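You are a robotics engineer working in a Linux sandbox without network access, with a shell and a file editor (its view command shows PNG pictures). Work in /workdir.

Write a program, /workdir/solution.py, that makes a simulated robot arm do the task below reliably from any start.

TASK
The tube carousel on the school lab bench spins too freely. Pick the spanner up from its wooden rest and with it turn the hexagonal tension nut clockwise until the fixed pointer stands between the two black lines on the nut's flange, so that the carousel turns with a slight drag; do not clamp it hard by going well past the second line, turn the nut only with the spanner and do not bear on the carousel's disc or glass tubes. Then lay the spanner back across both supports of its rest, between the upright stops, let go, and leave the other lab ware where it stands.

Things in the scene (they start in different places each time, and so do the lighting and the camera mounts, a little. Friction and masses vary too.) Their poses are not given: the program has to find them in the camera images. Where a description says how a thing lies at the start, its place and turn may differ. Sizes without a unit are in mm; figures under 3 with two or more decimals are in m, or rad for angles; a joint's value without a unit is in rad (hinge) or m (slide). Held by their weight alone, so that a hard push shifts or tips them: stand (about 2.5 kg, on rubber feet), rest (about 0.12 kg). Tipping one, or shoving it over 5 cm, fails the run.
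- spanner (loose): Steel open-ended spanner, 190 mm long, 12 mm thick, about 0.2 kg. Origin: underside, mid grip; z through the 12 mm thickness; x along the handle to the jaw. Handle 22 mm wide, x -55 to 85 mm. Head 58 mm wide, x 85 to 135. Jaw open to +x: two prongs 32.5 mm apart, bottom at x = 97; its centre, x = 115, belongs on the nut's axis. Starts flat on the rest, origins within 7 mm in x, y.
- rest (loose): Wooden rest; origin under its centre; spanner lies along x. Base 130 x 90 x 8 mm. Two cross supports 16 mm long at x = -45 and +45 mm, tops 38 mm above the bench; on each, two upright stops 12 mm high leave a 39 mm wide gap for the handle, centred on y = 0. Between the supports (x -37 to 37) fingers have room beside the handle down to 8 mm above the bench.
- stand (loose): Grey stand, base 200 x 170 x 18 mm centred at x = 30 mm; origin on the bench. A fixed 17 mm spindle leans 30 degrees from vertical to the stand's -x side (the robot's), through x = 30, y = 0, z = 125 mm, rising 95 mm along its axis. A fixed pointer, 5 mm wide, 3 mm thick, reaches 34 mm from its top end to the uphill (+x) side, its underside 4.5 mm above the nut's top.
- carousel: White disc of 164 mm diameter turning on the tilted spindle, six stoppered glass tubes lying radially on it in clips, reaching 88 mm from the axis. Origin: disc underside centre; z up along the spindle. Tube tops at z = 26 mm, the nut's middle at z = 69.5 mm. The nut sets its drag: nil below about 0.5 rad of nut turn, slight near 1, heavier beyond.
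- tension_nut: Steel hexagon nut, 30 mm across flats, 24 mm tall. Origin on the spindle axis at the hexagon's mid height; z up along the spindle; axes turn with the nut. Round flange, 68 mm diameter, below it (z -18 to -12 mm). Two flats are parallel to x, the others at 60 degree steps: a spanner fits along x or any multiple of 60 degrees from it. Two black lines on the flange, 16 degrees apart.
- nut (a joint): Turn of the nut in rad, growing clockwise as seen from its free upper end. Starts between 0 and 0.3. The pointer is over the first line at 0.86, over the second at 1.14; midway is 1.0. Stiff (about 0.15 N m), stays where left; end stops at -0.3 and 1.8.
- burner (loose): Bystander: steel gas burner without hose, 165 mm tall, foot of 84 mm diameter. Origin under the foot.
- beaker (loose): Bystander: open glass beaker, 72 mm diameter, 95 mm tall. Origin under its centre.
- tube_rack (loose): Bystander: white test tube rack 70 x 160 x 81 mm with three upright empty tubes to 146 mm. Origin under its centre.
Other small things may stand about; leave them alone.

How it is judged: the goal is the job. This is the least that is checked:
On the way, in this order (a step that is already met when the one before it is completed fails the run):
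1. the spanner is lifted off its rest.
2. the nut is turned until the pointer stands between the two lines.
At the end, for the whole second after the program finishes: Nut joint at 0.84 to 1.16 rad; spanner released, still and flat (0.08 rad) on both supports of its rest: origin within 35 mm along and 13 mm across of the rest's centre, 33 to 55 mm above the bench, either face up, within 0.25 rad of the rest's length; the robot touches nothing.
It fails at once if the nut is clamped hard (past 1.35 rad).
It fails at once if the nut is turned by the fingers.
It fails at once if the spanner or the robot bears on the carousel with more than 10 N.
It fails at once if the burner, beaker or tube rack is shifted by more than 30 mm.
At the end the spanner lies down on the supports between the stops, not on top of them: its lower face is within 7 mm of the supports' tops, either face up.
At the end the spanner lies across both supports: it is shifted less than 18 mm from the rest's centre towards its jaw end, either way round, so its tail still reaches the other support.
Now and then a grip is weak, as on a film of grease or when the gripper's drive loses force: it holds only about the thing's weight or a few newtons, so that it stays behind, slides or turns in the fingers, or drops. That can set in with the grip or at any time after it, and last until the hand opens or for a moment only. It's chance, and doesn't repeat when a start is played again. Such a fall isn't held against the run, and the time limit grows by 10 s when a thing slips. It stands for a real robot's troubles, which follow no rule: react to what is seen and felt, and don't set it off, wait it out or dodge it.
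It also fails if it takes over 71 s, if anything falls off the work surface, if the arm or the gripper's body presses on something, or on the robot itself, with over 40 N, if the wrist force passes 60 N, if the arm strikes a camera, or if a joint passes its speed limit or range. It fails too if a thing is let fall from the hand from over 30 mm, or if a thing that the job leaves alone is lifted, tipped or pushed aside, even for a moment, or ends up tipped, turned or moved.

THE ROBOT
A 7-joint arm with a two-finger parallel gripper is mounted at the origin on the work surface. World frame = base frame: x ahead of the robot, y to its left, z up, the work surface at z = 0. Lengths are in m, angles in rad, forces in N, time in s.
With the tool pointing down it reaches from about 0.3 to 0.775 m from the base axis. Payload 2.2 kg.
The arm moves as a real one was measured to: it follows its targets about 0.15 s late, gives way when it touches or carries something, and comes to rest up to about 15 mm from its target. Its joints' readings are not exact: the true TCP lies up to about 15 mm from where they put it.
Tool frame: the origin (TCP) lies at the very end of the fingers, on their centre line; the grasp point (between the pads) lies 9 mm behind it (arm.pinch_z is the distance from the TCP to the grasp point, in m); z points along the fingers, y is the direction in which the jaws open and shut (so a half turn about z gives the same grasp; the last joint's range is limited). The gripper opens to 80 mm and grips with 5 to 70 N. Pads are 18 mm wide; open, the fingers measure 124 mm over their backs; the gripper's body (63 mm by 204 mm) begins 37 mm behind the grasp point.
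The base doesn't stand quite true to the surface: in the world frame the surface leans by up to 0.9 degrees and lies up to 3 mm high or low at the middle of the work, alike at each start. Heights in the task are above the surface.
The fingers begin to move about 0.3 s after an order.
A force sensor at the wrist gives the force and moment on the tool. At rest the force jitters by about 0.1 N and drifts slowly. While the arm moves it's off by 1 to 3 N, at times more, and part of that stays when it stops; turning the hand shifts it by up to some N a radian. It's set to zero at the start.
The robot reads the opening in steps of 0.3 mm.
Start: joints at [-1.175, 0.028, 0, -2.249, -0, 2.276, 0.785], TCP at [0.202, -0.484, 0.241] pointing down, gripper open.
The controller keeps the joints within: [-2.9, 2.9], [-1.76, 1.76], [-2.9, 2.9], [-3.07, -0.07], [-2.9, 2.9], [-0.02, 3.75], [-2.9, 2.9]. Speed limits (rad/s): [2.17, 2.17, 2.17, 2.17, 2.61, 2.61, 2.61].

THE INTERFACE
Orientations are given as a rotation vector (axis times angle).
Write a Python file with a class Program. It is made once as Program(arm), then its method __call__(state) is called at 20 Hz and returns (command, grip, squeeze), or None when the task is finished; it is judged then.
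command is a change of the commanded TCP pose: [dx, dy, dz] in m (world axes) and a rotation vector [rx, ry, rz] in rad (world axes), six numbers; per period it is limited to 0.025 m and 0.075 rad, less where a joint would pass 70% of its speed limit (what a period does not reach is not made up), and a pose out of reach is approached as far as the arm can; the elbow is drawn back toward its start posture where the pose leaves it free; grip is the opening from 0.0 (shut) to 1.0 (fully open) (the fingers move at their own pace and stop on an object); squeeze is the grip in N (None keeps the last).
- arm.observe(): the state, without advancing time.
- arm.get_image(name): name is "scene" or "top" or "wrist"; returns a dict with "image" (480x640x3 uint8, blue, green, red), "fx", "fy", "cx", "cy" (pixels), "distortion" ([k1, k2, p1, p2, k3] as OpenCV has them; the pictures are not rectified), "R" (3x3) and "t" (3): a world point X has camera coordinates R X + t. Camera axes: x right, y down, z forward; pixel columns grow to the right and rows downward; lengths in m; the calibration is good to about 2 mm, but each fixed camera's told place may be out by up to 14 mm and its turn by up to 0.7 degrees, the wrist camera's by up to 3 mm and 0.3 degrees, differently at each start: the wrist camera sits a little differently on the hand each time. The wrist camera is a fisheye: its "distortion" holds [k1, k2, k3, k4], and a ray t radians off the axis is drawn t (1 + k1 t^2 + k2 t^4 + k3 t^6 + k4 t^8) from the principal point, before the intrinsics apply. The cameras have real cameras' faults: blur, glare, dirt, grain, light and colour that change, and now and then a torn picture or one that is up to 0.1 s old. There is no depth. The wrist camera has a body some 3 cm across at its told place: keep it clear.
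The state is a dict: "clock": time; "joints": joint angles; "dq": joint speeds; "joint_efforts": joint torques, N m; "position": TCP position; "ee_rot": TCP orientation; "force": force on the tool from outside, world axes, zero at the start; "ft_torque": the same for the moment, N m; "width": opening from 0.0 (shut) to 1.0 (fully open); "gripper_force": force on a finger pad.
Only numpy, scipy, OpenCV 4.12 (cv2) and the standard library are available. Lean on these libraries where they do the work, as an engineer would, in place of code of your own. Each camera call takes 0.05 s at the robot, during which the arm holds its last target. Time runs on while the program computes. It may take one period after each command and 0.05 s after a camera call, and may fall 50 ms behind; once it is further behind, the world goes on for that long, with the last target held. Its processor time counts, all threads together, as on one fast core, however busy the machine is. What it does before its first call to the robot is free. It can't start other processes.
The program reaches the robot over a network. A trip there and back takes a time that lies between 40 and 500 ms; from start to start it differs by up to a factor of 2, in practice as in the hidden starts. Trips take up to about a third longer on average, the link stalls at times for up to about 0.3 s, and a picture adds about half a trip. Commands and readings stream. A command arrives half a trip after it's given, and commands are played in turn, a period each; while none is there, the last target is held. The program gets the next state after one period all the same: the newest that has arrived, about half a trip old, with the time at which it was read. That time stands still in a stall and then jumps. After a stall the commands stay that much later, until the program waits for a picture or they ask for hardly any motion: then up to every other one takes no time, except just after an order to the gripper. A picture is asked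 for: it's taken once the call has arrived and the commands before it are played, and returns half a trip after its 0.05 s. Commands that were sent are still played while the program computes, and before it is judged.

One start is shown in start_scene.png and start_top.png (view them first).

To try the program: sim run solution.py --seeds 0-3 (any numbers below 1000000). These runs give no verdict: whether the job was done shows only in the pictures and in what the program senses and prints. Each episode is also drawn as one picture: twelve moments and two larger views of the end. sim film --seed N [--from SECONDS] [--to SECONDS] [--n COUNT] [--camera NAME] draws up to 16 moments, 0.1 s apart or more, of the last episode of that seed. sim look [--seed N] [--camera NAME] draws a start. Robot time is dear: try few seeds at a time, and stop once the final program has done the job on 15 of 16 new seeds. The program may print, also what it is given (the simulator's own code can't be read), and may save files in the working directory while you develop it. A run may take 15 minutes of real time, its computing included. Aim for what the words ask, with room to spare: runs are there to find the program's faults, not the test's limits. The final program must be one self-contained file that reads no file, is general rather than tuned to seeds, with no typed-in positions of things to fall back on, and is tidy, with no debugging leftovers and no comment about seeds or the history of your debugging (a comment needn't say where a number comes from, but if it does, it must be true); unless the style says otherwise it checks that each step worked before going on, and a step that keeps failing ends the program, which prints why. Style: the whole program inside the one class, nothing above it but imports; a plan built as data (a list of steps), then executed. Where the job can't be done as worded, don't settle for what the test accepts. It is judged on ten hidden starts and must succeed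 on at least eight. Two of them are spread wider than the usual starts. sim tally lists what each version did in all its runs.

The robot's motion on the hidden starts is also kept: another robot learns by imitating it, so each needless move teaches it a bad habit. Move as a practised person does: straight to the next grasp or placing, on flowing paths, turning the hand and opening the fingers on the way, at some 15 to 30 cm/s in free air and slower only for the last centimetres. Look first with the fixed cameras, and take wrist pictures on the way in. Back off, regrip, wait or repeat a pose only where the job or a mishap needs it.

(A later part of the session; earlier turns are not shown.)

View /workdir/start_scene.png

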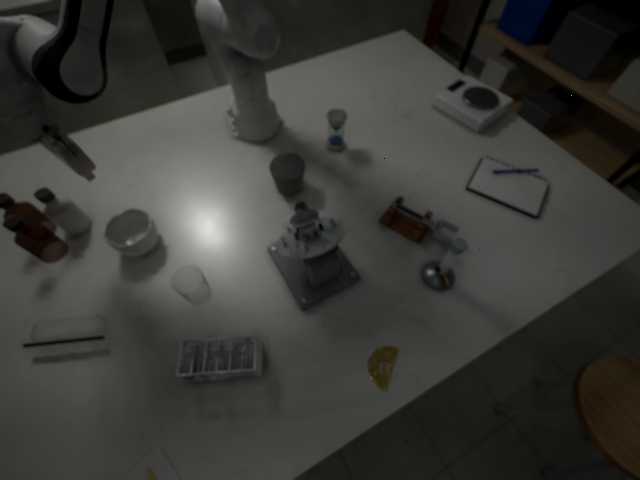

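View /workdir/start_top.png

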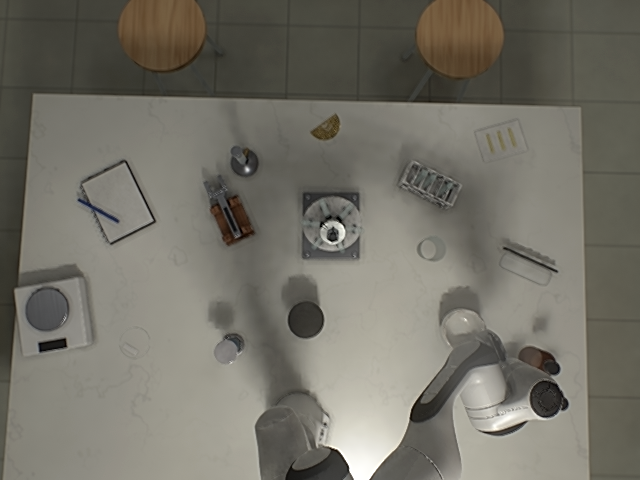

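```bash
cd /workdir; cat > a.py <<'E'
import pickle,glob,numpy as np,cv2
from scipy.spatial.transform import Rotation as Ro
np.set_printoptions(precision=2,suppress=True,linewidth=200)
P=[]
for f in ['d/m_497_261.pkl','d/m_618_245.pkl','d/m_659_161.pkl']:
    D=pickle.load(open(f,'rb'));print(f)
    for st,c in D['log'][::(6 if '497' in f else 25)]:
        print('%.2f'%st['clock'],(c[:3,3]*1000).round(1),((st['position']-c[:3,3])*1000).round(1),np.degrees((Ro.from_rotvec(st['ee_rot'])*Ro.from_matrix(c[:3,:3]).inv()).as_rotvec()),st['joints'],st['force'].round(1))
    p={t:v['image'] for t,v,s in D['pics']}
    P.append(np.hstack([cv2.resize(cv2.normalize(p[k][0:260,170:450],None,0,300,cv2.NORM_MINMAX),None,fx=2.3,fy=2.3,interpolation=cv2.INTER_CUBIC) for k in('n1','n2','n3')]))
cv2.imwrite('m.png',np.vstack(P))
E
python3 a.py
```

View /workdir/m.png

```text
d/m_497_261.pkl
0.00 [ 202.4 -484.4  239.6] [0. 0. 0.] [-0. -0. -0.] [-1.18  0.03  0.   -2.25  0.    2.28  0.79] [0. 0. 0.]
0.82 [ 215.6 -461.   245.1] [-12.9 -23.2  -5.5] [ 0.01  0.01 -4.05] [-1.18  0.03  0.   -2.25  0.    2.28  0.79] [-0.5  0.  -0.3]
1.13 [ 249.4 -401.3  259.1] [-21.3 -58.  -17.7] [ 0.15  0.12 -9.82] [-1.15 -0.    0.04 -2.29 -0.    2.28  0.77] [-0.4 -0.3 -1.2]
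1.43 [ 294.9 -320.9  278. ] [-25.8 -71.  -18.4] [ -0.36   0.48 -12.63] [-1.06 -0.14  0.1  -2.39  0.    2.25  0.71] [ 0.5 -0.1  0.7]
1.73 [ 343.4 -235.3  298.2] [-26.2 -69.1 -17.2] [ -0.63   0.37 -13.27] [-0.93 -0.28  0.17 -2.48  0.04  2.2   0.63] [ 1.6 -1.   0.8]
2.03 [ 386.  -160.1  315.9] [-22.6 -56.5 -13.6] [ -1.03  -0.12 -11.69] [-0.78 -0.37  0.23 -2.5   0.08  2.15  0.57] [-1.2  0.5  0.8]
2.33 [ 413.9 -110.8  327.5] [-17.8 -37.6 -11.6] [-1.48 -0.85 -8.4 ] [-0.64 -0.4   0.28 -2.49  0.1   2.12  0.53] [ 1.   0.4 -0.1]
2.63 [419.5 -97.4 329.1] [-2.5 -8.3 -0.2] [-1.63 -1.42 -2.34] [-0.55 -0.4   0.29 -2.45  0.1   2.1   0.5 ] [ 0.8  0.8 -0.6]
2.93 [412.9 -62.4 316.5] [  7.7 -33.2  10.4] [-1.17 -1.01  0.41] [-0.52 -0.39  0.28 -2.44  0.1   2.09  0.49] [-0.3 -1.  -0.2]
3.23 [400.7   1.9 293.4] [ 14.8 -53.9  16.6] [-0.09  0.83  3.07] [-0.43 -0.39  0.29 -2.48  0.12  2.09  0.56] [ 0.3 -1.3 -0.1]
3.53 [385.8  80.8 265. ] [ 13.7 -59.7  21.2] [0.01 2.12 3.8 ] [-0.32 -0.41  0.36 -2.56  0.16  2.12  0.73] [-0.5  0.6 -0.2]
3.83 [370.8 159.7 236.6] [  9.1 -59.   23.1] [-0.7   1.42  3.88] [-0.19 -0.42  0.45 -2.62  0.21  2.2   0.94] [ 0.4  0.6 -0.3]
4.13 [358.7 224.  213.5] [  3.4 -49.5  21.2] [-1.16  0.31  3.44] [-0.08 -0.36  0.54 -2.64  0.22  2.3   1.17] [ 0.5  0.3 -0.6]
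4.42 [352.  259.  200.9] [ -3.  -28.7  11.8] [-0.32  0.13  2.22] [ 0.01 -0.27  0.59 -2.62  0.21  2.38  1.35] [-0.2  0.6 -0.2]
4.90 [353.5 261.2 186.1] [-6.2 -2.4 13.8] [-0.19  0.71  0.96] [ 0.07 -0.18  0.58 -2.58  0.15  2.41  1.47] [-0.3  0.2 -0.1]
5.19 [359.4 260.2 143.9] [-8.8 -2.7 41.1] [-0.49  0.46  0.94] [ 0.1  -0.13  0.54 -2.58  0.1   2.46  1.5 ] [-0.3  0.2  1.2]
5.50 [361.4 259.9 130. ] [-5.5 -4.7  9.5] [-0.34  0.95  0.85] [ 0.14  0.01  0.48 -2.59 -0.    2.59  1.57] [-0.1 -0.2 -1. ]
5.80 [361.4 259.9 130. ] [-3.1 -2.3 -1.8] [-0.03  1.07  0.87] [ 0.18  0.06  0.43 -2.58 -0.03  2.62  1.58] [-0.   0.  -0.1]
6.10 [361.4 259.9 130. ] [-2.7 -1.7 -1.7] [-0.11  0.96  0.92] [ 0.23  0.06  0.39 -2.58 -0.03  2.62  1.58] [-0.1 -0.1 -0.2]
6.56 [364.3 259.4 116.9] [-5.5 -1.4 11.1] [-0.23  0.91  0.96] [ 0.27  0.06  0.35 -2.58 -0.03  2.62  1.58] [-0.2  0.1  0. ]
6.87 [370.1 258.3  90.3] [-8.9 -3.  26.6] [-0.35  0.79  0.88] [ 0.3   0.09  0.3  -2.58 -0.05  2.65  1.59] [ 0.1  0.1 -0.2]
7.16 [371.2 258.1  85. ] [-6.3 -4.8  3.8] [-0.2   1.    0.81] [ 0.33  0.17  0.25 -2.57 -0.09  2.72  1.61] [-0.2 -0.3 -1. ]
7.46 [371.2 258.1  85. ] [-3.2 -2.2 -0.3] [-0.19  0.94  0.91] [ 0.36  0.19  0.23 -2.56 -0.09  2.73  1.61] [-0.4  0.  -0.1]
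7.77 [371.2 258.1  85. ] [-3.  -2.6 -0.6] [-0.38  0.85  0.96] [ 0.38  0.19  0.21 -2.56 -0.09  2.73  1.61] [-0.2 -0.1 -0.2]
8.29 [360.6 260.  127.1] [  8.5  -3.6 -41.8] [-0.49  0.6   1.11] [ 0.4   0.19  0.19 -2.56 -0.09  2.73  1.61] [-0.4 -0.  -0.7]
8.59 [339.3 263.7 211.4] [ 29.7   3.6 -79. ] [ 0.12 -0.7   0.04] [ 0.44  0.07  0.19 -2.56 -0.04  2.63  1.61] [ 0.7  0.1 -0.7]
8.89 [323.4 266.5 274.5] [ 21.8   4.2 -47.1] [-0.42 -1.26 -0.27] [ 0.48 -0.2   0.19 -2.56  0.03  2.37  1.61] [ 0.3 -0.2  0.3]
9.19 [322.6 258.2 278.6] [2.7 8.4 1.9] [-0.11 -1.6  -0.84] [ 0.51 -0.36  0.18 -2.55  0.04  2.23  1.61] [-0.6 -0.1  1.2]
9.49 [325.3 217.4 271.8] [ 1.4 37.   4.2] [ 1.18  1.52 -4.96] [ 0.52 -0.36  0.15 -2.57  0.04  2.22  1.58] [-0.1  0.3  0.4]
9.78 [329.7 152.1 261. ] [-0.  57.7  5.1] [ 1.04  4.86 -8.01] [ 0.51 -0.41  0.07 -2.64 -0.03  2.22  1.48] [-0.6  0.8  0.1]
10.09 [335.1  72.  247.7] [-0.7 63.2  7.7] [ 1.38  5.91 -9.75] [ 0.45 -0.52 -0.02 -2.77 -0.17  2.29  1.28] [ 0.1  0.8 -0.5]
10.38 [340.8 -13.  233.6] [-1.6 67.9  9.1] [  2.12   6.35 -11.01] [ 0.33 -0.63 -0.14 -2.91 -0.33  2.4   1.04] [-0.5  1.5 -0.1]
10.69 [346.2 -93.1 220.3] [-3.9 56.3  9.2] [ 2.48  5.33 -9.96] [ 0.16 -0.68 -0.34 -3.01 -0.56  2.59  0.73] [-0.2 -0.  -0.4]
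10.99 [ 350.6 -158.4  209.5] [-8.3 47.4 11.7] [ 2.85  3.54 -8.18] [ 0.04 -0.64 -0.57 -3.03 -0.72  2.8   0.41] [ 0.3 -0.5 -0.1]
11.28 [ 353.3 -199.1  202.7] [-11.   29.7   7.5] [ 2.4   2.21 -5.97] [ 0.05 -0.53 -0.81 -2.99 -0.77  2.97  0.12] [-1.  -2.  -0.7]
11.58 [ 353.9 -207.8  201.3] [-6.8  6.8  1.5] [ 1.05  1.22 -2.45] [ 0.17 -0.47 -1.   -2.94 -0.77  3.04 -0.05] [-0.5 -0.3  0. ]
11.89 [ 353.9 -207.8  201.3] [-4.3  1.3 -0.1] [ 0.63  0.84 -0.85] [ 0.21 -0.47 -1.06 -2.93 -0.77  3.05 -0.1 ] [ 0.1  0.1 -0.4]
12.18 [ 353.9 -207.8  201.3] [-4.2  1.5 -0.1] [ 0.59  0.84 -0.75] [ 0.21 -0.47 -1.06 -2.93 -0.77  3.05 -0.1 ] [-0.3 -0.  -0.3]
12.65 [ 359.2 -206.6  195.2] [-9.4  0.3  6. ] [ 0.57  0.8  -0.73] [ 0.21 -0.47 -1.06 -2.93 -0.77  3.05 -0.1 ] [-0.2 -0.2 -0.2]
12.94 [ 373.6 -203.4  179.1] [-18.5   1.4  16.1] [ 1.06  0.3  -0.42] [ 0.27 -0.43 -1.1  -2.92 -0.76  3.09 -0.1 ] [0.1 0.3 0. ]
13.25 [ 386.1 -200.7  165. ] [-16.1   3.5  12.7] [ 1.64  0.38 -0.3 ] [ 0.45 -0.33 -1.23 -2.9  -0.67  3.19 -0.13] [-0.7 -0.3 -0.5]
13.55 [ 388.2 -200.2  162.6] [-5.1  4.1  1.1] [ 1.25  0.72 -0.25] [ 0.67 -0.25 -1.39 -2.88 -0.57  3.26 -0.17] [-0.3 -0.2 -1. ]
13.85 [ 388.2 -200.2  162.6] [-3.   1.6 -0.6] [ 0.75  0.86 -0.33] [ 0.7  -0.24 -1.42 -2.87 -0.53  3.27 -0.2 ] [-0.3 -0.4 -0.2]
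14.15 [ 388.2 -200.2  162.6] [-3.3 -0.5 -0.7] [ 0.63  0.89 -0.38] [ 0.7  -0.24 -1.42 -2.87 -0.51  3.27 -0.22] [-0.4  0.  -0.2]
14.62 [ 389.9 -198.3  163.5] [-4.6 -3.2 -1.6] [ 0.59  0.9  -0.39] [ 0.71 -0.24 -1.41 -2.87 -0.48  3.27 -0.24] [-0.2 -0.2 -0.3]
14.92 [ 394.3 -193.3  165.7] [-5.3 -4.2 -2.1] [ 0.73  0.71 -0.28] [ 0.71 -0.24 -1.39 -2.87 -0.45  3.27 -0.25] [-0.5 -0.5 -0.6]
15.22 [ 400.3 -186.7  168.6] [-6.7 -4.9 -3. ] [ 0.96  0.5  -0.14] [ 0.71 -0.24 -1.37 -2.87 -0.43  3.27 -0.25] [-0.1  0.1 -0.1]
15.52 [ 406.6 -179.6  171.7] [-9.8 -7.7 -4.4] [ 1.08  0.33 -0.04] [ 0.7  -0.24 -1.35 -2.87 -0.41  3.27 -0.25] [ 0.2 -0.1 -0.3]
15.81 [ 412.2 -173.3  174.4] [-9.6 -6.2 -4. ] [1.01 0.16 0.24] [ 0.69 -0.23 -1.3  -2.87 -0.38  3.27 -0.25] [-0.1 -0.1 -0.5]
16.12 [ 415.8 -169.2  176.2] [-7.7 -3.2 -2.7] [0.87 0.01 0.44] [ 0.67 -0.22 -1.25 -2.87 -0.35  3.27 -0.25] [-0.6  0.  -0.6]
16.42 [ 416.6 -168.3  176.6] [-4.   0.8 -0.6] [ 0.75 -0.11  0.41] [ 0.66 -0.21 -1.2  -2.87 -0.32  3.27 -0.25] [-0.8 -0.2 -0. ]
16.72 [ 416.6 -168.3  176.6] [-2.   2.9  0.2] [ 0.82 -0.11  0.05] [ 0.65 -0.21 -1.18 -2.87 -0.3   3.27 -0.25] [-0.2 -0.2 -0.2]
17.02 [ 416.6 -168.3  176.6] [-1.8  2.5  0.1] [ 0.89 -0.08 -0.26] [ 0.65 -0.21 -1.17 -2.87 -0.28  3.27 -0.26] [-0.3 -0.  -0.2]
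17.69 [ 415.7 -167.2  176. ] [-0.3  1.   1.1] [ 0.84 -0.1  -0.28] [ 0.65 -0.21 -1.17 -2.87 -0.25  3.27 -0.29] [-0.2 -0.  -0.2]
17.99 [ 413.2 -164.3  174.4] [ 2.6 -1.4  2.9] [ 0.74 -0.06 -0.29] [ 0.64 -0.2  -1.15 -2.87 -0.23  3.27 -0.29] [ 0.  -0.  -0.2]
18.29 [ 411.  -161.7  172.9] [ 2.2 -0.9  1.8] [ 0.8   0.37 -0.24] [ 0.63 -0.2  -1.13 -2.88 -0.22  3.27 -0.3 ] [ 0.1  0.2 -0.1]
18.58 [ 410.7 -161.3  172.7] [0.5 0.8 0.5] [ 0.9   0.62 -0.2 ] [ 0.62 -0.2  -1.12 -2.88 -0.21  3.27 -0.3 ] [-0.  -0.1 -0.4]
18.88 [ 410.7 -161.3  172.7] [0.4 0.8 0.4] [ 0.9   0.64 -0.22] [ 0.61 -0.2  -1.11 -2.88 -0.2   3.27 -0.31] [ 0.   0.  -0.4]
19.19 [ 412.5 -163.5  173.9] [-1.5  2.9 -0.9] [ 0.88  0.64 -0.22] [ 0.61 -0.2  -1.11 -2.88 -0.19  3.27 -0.32] [-0.1 -0.  -0.3]
19.49 [ 417.5 -169.4  177.2] [-6.3  7.3 -3.8] [ 0.79  0.6  -0.26] [ 0.61 -0.2  -1.11 -2.88 -0.19  3.27 -0.33] [-0.1 -0.1 -0.5]
19.79 [ 421.9 -174.5  180.1] [-6.2  4.  -1.5] [ 0.21 -0.07 -0.53] [ 0.62 -0.2  -1.12 -2.87 -0.17  3.27 -0.34] [ 0.2 -0.7 -0.2]
20.09 [ 422.6 -175.3  180.5] [-2.7  0.6  1. ] [-0.05 -0.51 -0.59] [ 0.64 -0.2  -1.14 -2.85 -0.15  3.27 -0.36] [-0.2 -0.1 -0.3]
20.39 [ 422.6 -175.3  180.5] [-2.5 -0.   1. ] [-0.08 -0.5  -0.6 ] [ 0.64 -0.2  -1.14 -2.85 -0.13  3.27 -0.38] [-0.3 -0.2 -0.3]
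20.69 [ 421.7 -174.2  179.9] [-1.7 -1.7  1.3] [-0.1  -0.46 -0.62] [ 0.65 -0.2  -1.14 -2.85 -0.11  3.27 -0.4 ] [-0.2 -0.1 -0.3]
20.99 [ 419.2 -171.3  178.3] [ 0.7 -4.8  2.8] [-0.1  -0.44 -0.64] [ 0.65 -0.2  -1.14 -2.85 -0.1   3.27 -0.41] [-0.3 -0.  -0.3]
21.29 [ 417.  -168.7  176.9] [ 2.  -3.2  2.5] [ 0.14 -0.21 -0.5 ] [ 0.65 -0.2  -1.13 -2.86 -0.08  3.27 -0.42] [-0.2 -0.  -0.1]
21.59 [ 416.6 -168.3  176.6] [ 0.9 -0.4  0.9] [ 0.34  0.03 -0.4 ] [ 0.65 -0.2  -1.12 -2.86 -0.07  3.27 -0.42] [-0.3 -0.1 -0.2]
21.88 [ 416.6 -168.3  176.6] [ 0.8 -0.4  0.8] [ 0.34  0.06 -0.42] [ 0.65 -0.2  -1.12 -2.87 -0.06  3.27 -0.43] [-0.  -0.  -0.1]
22.18 [ 415.5 -168.2  178.7] [ 2.  -0.6 -1.2] [ 0.33  0.06 -0.42] [ 0.65 -0.2  -1.12 -2.87 -0.05  3.27 -0.44] [-0.2 -0.2 -0.2]
22.48 [ 412.4 -167.8  184.1] [ 4.6 -0.8 -4.2] [ 0.01 -0.1  -0.46] [ 0.6  -0.2  -1.06 -2.87 -0.04  3.27 -0.44] [-0.4 -0.1  0.2]
22.79 [ 409.6 -167.4  188.8] [ 4.8 -2.9 -4.7] [-0.82 -0.26 -0.56] [ 0.49 -0.2  -0.96 -2.88 -0.04  3.27 -0.44] [ 0.   0.2 -0.3]
23.09 [ 409.2 -167.4  189.6] [ 3.3 -3.6 -2.2] [-0.99 -0.23 -0.62] [ 0.41 -0.21 -0.88 -2.88 -0.04  3.25 -0.44] [-0.   0.1 -0.3]
23.39 [ 409.2 -167.4  189.6] [ 2.8 -3.2 -1.3] [-0.88 -0.3  -0.64] [ 0.4  -0.21 -0.87 -2.89 -0.04  3.25 -0.44] [ 0.1  0.  -0.2]
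23.69 [ 410.4 -167.5  187.6] [ 1.6 -3.   0.8] [-0.87 -0.3  -0.65] [ 0.4  -0.21 -0.87 -2.89 -0.04  3.25 -0.44] [-0.1 -0.  -0.2]
23.98 [ 413.5 -167.9  182.1] [-1.9 -2.9  5.3] [-0.72 -0.23 -0.79] [ 0.41 -0.21 -0.88 -2.89 -0.03  3.25 -0.44] [-0.1 -0.1 -0.1]
24.29 [ 416.2 -168.3  177.4] [-5.6  0.7  3.1] [ 0.2   0.32 -0.47] [ 0.51 -0.21 -0.98 -2.89 -0.01  3.25 -0.47] [-0.3  0.1 -0.2]
24.58 [ 416.6 -168.3  176.6] [-3.9  2.   0.3] [ 0.81  0.5  -0.25] [ 0.6  -0.21 -1.06 -2.88  0.02  3.25 -0.49] [-0.1 -0.  -0.1]
24.88 [ 416.6 -168.3  176.6] [-3.4  2.1 -0.3] [ 0.9   0.53 -0.22] [ 0.62 -0.21 -1.07 -2.87  0.03  3.25 -0.5 ] [-0.2 -0.  -0.2]
25.19 [ 412.3 -161.3  173.7] [ 0.7 -5.2  2.4] [-1.48  0.84  3.97] [ 0.62 -0.21 -1.07 -2.87  0.04  3.25 -0.51] [-0.1  0.2 -0.1]
25.49 [ 403.6 -147.2  167.6] [  5.7 -12.9   4.6] [-3.99  1.46  8.97] [ 0.63 -0.21 -1.05 -2.89  0.12  3.26 -0.48] [ 0.  -0.8 -0.1]
25.79 [ 401.9 -144.4  166.4] [-0.6 -2.1 -0.4] [-0.85  1.1   3.32] [ 0.63 -0.21 -1.   -2.93  0.21  3.3  -0.37] [-0.2  0.5  0.2]
26.09 [ 401.8 -144.   166.3] [-1.4 -2.4 -0.6] [-0.18  0.96  1.86] [ 0.63 -0.21 -1.   -2.93  0.22  3.3  -0.35] [-0.2  0.2 -0.5]
26.39 [ 398.  -130.3  163.2] [  2.1 -14.8   2.2] [-3.58  1.38  7.92] [ 0.63 -0.21 -0.99 -2.93  0.24  3.31 -0.33] [ 0.9 -0.8 -0.4]
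26.69 [ 394.2 -116.7  160. ] [  2.3 -10.8   1.6] [-3.39  1.32  7.97] [ 0.66 -0.21 -0.95 -2.95  0.33  3.34 -0.21] [ 0.2  0.2 -0.3]
26.99 [ 394.1 -116.3  159.9] [-0.4 -0.9 -0.7] [-0.3   0.87  2.33] [ 0.69 -0.21 -0.94 -2.97  0.39  3.36 -0.12] [ 0.2  0.1 -0.3]
27.29 [ 394.1 -112.8  159.7] [-0.6 -5.1 -0.4] [-1.    0.94  3.39] [ 0.69 -0.21 -0.94 -2.97  0.4   3.36 -0.11] [-0.1 -0.  -0.2]
27.59 [394.  -95.2 158.4] [ -0.3 -17.    0.7] [-4.17  1.31  9.25] [ 0.71 -0.21 -0.93 -2.97  0.43  3.37 -0.06] [ 0.4 -0.6 -1. ]
27.89 [393.9 -86.5 157.7] [ 0.2 -4.8  0.6] [-1.71  0.84  5.59] [ 0.77 -0.21 -0.9  -2.98  0.53  3.39  0.09] [ 0.2  0.4 -0.8]
28.18 [393.9 -86.5 157.7] [-0.2 -0.4 -0.1] [0.13 0.65 1.98] [ 0.79 -0.21 -0.9  -2.98  0.56  3.4   0.15] [ 0.2 -0.1 -0.4]
d/m_618_245.pkl
0.00 [ 202.4 -484.4  239.6] [0. 0. 0.] [-0. -0. -0.] [-1.18  0.03  0.   -2.25 -0.    2.28  0.79] [0. 0. 0.]
1.89 [ 351.1 -221.6  301.4] [-28.6 -72.8 -18. ] [ -0.67   0.33 -14.  ] [-0.92 -0.3   0.18 -2.48  0.05  2.19  0.63] [-0.1 -0.2  1.3]
3.15 [439.2 -45.9 309.7] [-15.7 -40.2  13.2] [-0.95 -0.63  2.33] [-0.5  -0.37  0.28 -2.44  0.1   2.09  0.5 ] [ 0.2 -1.   0.7]
4.40 [537.7 231.1 205.6] [-24.1 -37.6  17.3] [0.32 0.2  3.2 ] [-0.1   0.14  0.47 -2.18 -0.07  2.3   1.38] [-0.8  0.2 -0.4]
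5.83 [552.6 243.5 130. ] [-5.3 -2.2 -3.3] [0.29 1.18 0.91] [ 0.15  0.43  0.27 -2.02 -0.15  2.42  1.53] [-0.1 -0.1 -0.2]
7.26 [562.3 241.   85. ] [-7.9 -4.5  5.5] [-0.84  0.61  0.21] [ 0.25  0.51  0.16 -2.   -0.14  2.48  1.53] [-0.  -0.3 -0.1]
8.69 [530.9 249.1 211.4] [ 31.2   1.5 -73. ] [ 0.   -1.32 -0.44] [ 0.31  0.43  0.11 -1.99 -0.08  2.43  1.52] [ 1.2 -0.2 -1.4]
9.93 [501.5 150.9 258.9] [10.1 61.2  9.6] [ 2.62  5.4  -9.82] [ 0.35  0.07  0.06 -2.12 -0.06  2.19  1.4 ] [-0.   0.5  0.3]
11.18 [ 470.8 -102.7  206.7] [ 7.9 49.8  7.8] [  3.35   4.92 -10.45] [ 0.07 -0.15 -0.22 -2.68 -0.45  2.89  0.6 ] [-0.  -0.1 -0.2]
12.70 [ 468.6 -128.8  200.2] [-1.5 -0.1  1.2] [ 0.6   1.01 -0.36] [ 0.26 -0.11 -0.56 -2.76 -0.08  3.17 -0.14] [-0.  -0.1  0.2]
13.97 [ 502.4 -124.   162.6] [-20.6   0.8  17.1] [1.42 0.76 0.16] [ 1.47 -0.06 -1.7  -2.72  0.16  3.23 -0.33] [-0.   0.5  0.1]
15.41 [ 514.3 -112.4  168.1] [-25.3  -5.9  14.9] [0.99 0.36 1.01] [ 1.59 -0.06 -1.82 -2.71  0.13  3.23 -0.3 ] [-0.   0.   0.3]
16.66 [533.1 -94.2 176.6] [-20.1  -0.   20.3] [ 0.48 -0.94  1.02] [ 1.97 -0.05 -2.25 -2.64 -0.47  3.21  0.26] [ 0.   0.1 -0.1]
18.18 [529.6 -89.4 174.1] [-19.6  -3.2  22.6] [ 0.09 -0.67  0.91] [ 1.78 -0.06 -2.1  -2.61 -0.76  3.18  0.5 ] [ 0.3 -0.1  0.1]
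19.43 [530.7 -91.  174.9] [-24.5   3.3  18.9] [ 0.11 -0.49  0.9 ] [ 1.68 -0.09 -2.02 -2.59 -0.97  3.16  0.68] [-0.1  0.2 -0.2]
20.67 [ 538.4 -101.4  180.4] [-20.8  -0.9  20.8] [ 0.59 -0.59 -0.31] [ 1.56 -0.15 -1.92 -2.54 -1.01  3.1   0.69] [-0.1  0.2 -0.1]
21.92 [533.1 -94.2 176.6] [-18.1  -3.   22.3] [ 0.05 -0.42  0.86] [ 1.56 -0.16 -1.91 -2.54 -1.06  3.1   0.72] [ 0.1 -0.1  0.2]
23.17 [525.7 -92.7 189.6] [-14.4  -0.7  20.6] [ 1.01 -1.11  0.01] [ 1.3  -0.16 -1.64 -2.57 -1.    3.09  0.69] [-0.1  0.   0.2]
24.43 [532.6 -94.1 177.4] [-23.4  -1.5  27.1] [ 1.63  0.89 -0.49] [ 1.11 -0.05 -1.36 -2.64 -0.33  3.13  0.16] [-0.4 -0.1  0.1]
25.67 [520.8 -70.7 167. ] [ -7.1 -19.4  30.1] [-6.08  2.24 11.75] [ 0.77  0.02 -0.93 -2.64  0.09  3.16 -0.11] [0.5 0.5 0.6]
26.91 [514.4 -40.7 159.9] [-17.5 -14.5  24.1] [-4.93  1.57  9.05] [ 0.74  0.02 -0.98 -2.66 -0.79  3.2   1.06] [-0.3  0.1 -0.5]
28.18 [516.4 -11.  157.7] [-20.8  -2.8  24.4] [-1.35  0.05  4.93] [ 0.52  0.03 -0.72 -2.61 -1.14  3.19  1.84] [-0.1  0.2 -0.3]
d/m_659_161.pkl
0.00 [ 202.4 -484.3  239.6] [0. 0. 0.] [-0.  0. -0.] [-1.18  0.03  0.   -2.25  0.    2.28  0.79] [0. 0. 0.]
1.77 [ 351.1 -221.6  301.4] [-27.5 -69.9 -17.2] [ -0.72   0.31 -13.49] [-0.91 -0.3   0.18 -2.49  0.05  2.19  0.62] [-1.1  0.6  0.3]
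3.02 [426.4 -59.1 309.7] [ -3.8 -30.7  14.1] [-0.93 -0.78  0.11] [-0.5  -0.38  0.28 -2.44  0.1   2.09  0.49] [ 0.2 -0.2 -0.1]
4.28 [458.9 150.4 205.6] [-12.5 -26.5  15. ] [0.26 0.37 1.08] [-0.15 -0.12  0.42 -2.47  0.08  2.36  0.97] [ 0.8  0.8 -0.1]
5.68 [470.7 161.8 130. ] [-4.5 -1.5 -2.6] [0.45 1.05 0.89] [ 0.03  0.18  0.29 -2.41 -0.07  2.57  1.13] [-0.1  0.4  0. ]
7.08 [480.7 161.9  85. ] [-7.9 -2.4  4.9] [0.38 0.98 0.76] [ 0.14  0.28  0.17 -2.39 -0.08  2.65  1.13] [ 0.1  0.5 -0.2]
8.48 [448.3 161.5 211.4] [ 32.6   3.6 -70.7] [-0.04 -0.96  0.44] [ 0.2   0.17  0.13 -2.38 -0.05  2.56  1.13] [ 1.2  1.2 -1.8]
9.73 [483.   68.2 258.9] [-23.2  37.   10.4] [  0.74   4.75 -11.47] [ 0.23 -0.2  -0.   -2.45 -0.02  2.32  0.83] [0.6 0.8 0.3]
10.98 [ 612.4 -162.   206.7] [-34.   38.7  11.5] [  0.02   4.5  -13.29] [ 0.04  0.15 -0.27 -2.26  0.66  2.67 -1.15] [-0.1 -0.1  0.7]
12.38 [ 626.4 -185.   200.2] [-10.   14.3   3. ] [ 0.53  1.56 -4.62] [-0.26  0.31 -0.06 -2.06  0.79  2.56 -1.59] [-0.4  0.5  0. ]
13.62 [ 646.1 -157.2  162.6] [-12.5  17.3   2.9] [ 1.13  2.07 -3.02] [-0.33  0.4   0.07 -2.03  0.79  2.63 -1.59] [-0.2  0.6  0.1]
15.03 [ 646.  -140.6  168.1] [-7.7  9.9  0.6] [ 1.2   1.5  -2.09] [-0.39  0.4   0.15 -2.03  0.75  2.64 -1.57] [-0.3  0.1  0.1]
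16.28 [ 645.7 -114.4  176.6] [-3.3 14.8 -0.6] [ 1.36  1.51 -2.09] [-0.39  0.38  0.21 -2.05  0.72  2.68 -1.5 ] [-0.3  0.7 -0.1]
17.72 [ 639.8 -113.6  174.1] [-0.2 14.8  0.4] [ 1.33  1.66 -2.25] [-0.41  0.38  0.24 -2.07  0.71  2.69 -1.49] [-0.2  0.9 -0.1]
18.96 [ 641.7 -113.9  174.9] [-8.9 15.9 -2.6] [ 1.29  1.85 -2.51] [-0.43  0.37  0.26 -2.09  0.71  2.7  -1.49] [-0.2  0.4  0. ]
20.23 [ 654.6 -115.6  180.4] [-11.7  14.7   3.4] [ 0.27  1.15 -2.66] [-0.43  0.37  0.26 -2.07  0.67  2.7  -1.45] [-0.4  0.8  0.1]
21.48 [ 645.7 -114.4  176.6] [-6.3 14.7  2.4] [ 0.67  1.67 -2.69] [-0.45  0.37  0.27 -2.07  0.66  2.7  -1.45] [-0.3  0.8  0.2]
22.73 [ 639.5 -118.7  189.6] [-0.8 13.3 -1.2] [ 0.36  0.98 -3.13] [-0.46  0.35  0.28 -2.08  0.66  2.7  -1.45] [-0.2  0.5  0.2]
23.97 [ 645.3 -114.7  177.4] [-9.6 12.6  7.9] [ 0.48  1.38 -2.9 ] [-0.46  0.35  0.28 -2.09  0.66  2.7  -1.45] [-0.   1.   0.5]
25.23 [ 620.2 -107.1  167. ] [ 6.2 10.1  3.4] [-2.63 -0.2   5.92] [-0.46  0.36  0.28 -2.11  0.68  2.7  -1.36] [-0.1  0.5  0.2]
26.48 [594.  -91.1 159.9] [ 1.3 11.4 -1.1] [-0.65  1.12  2.92] [-0.44  0.3   0.28 -2.22  0.8   2.74 -1.06] [-0.2  1.3 -0.5]
27.72 [573.8 -69.2 157.7] [-2.3 14.  -1.3] [0.39 1.77 1.3 ] [-0.39  0.25  0.28 -2.3   0.89  2.77 -0.78] [-0.5  1.   0.1]
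```

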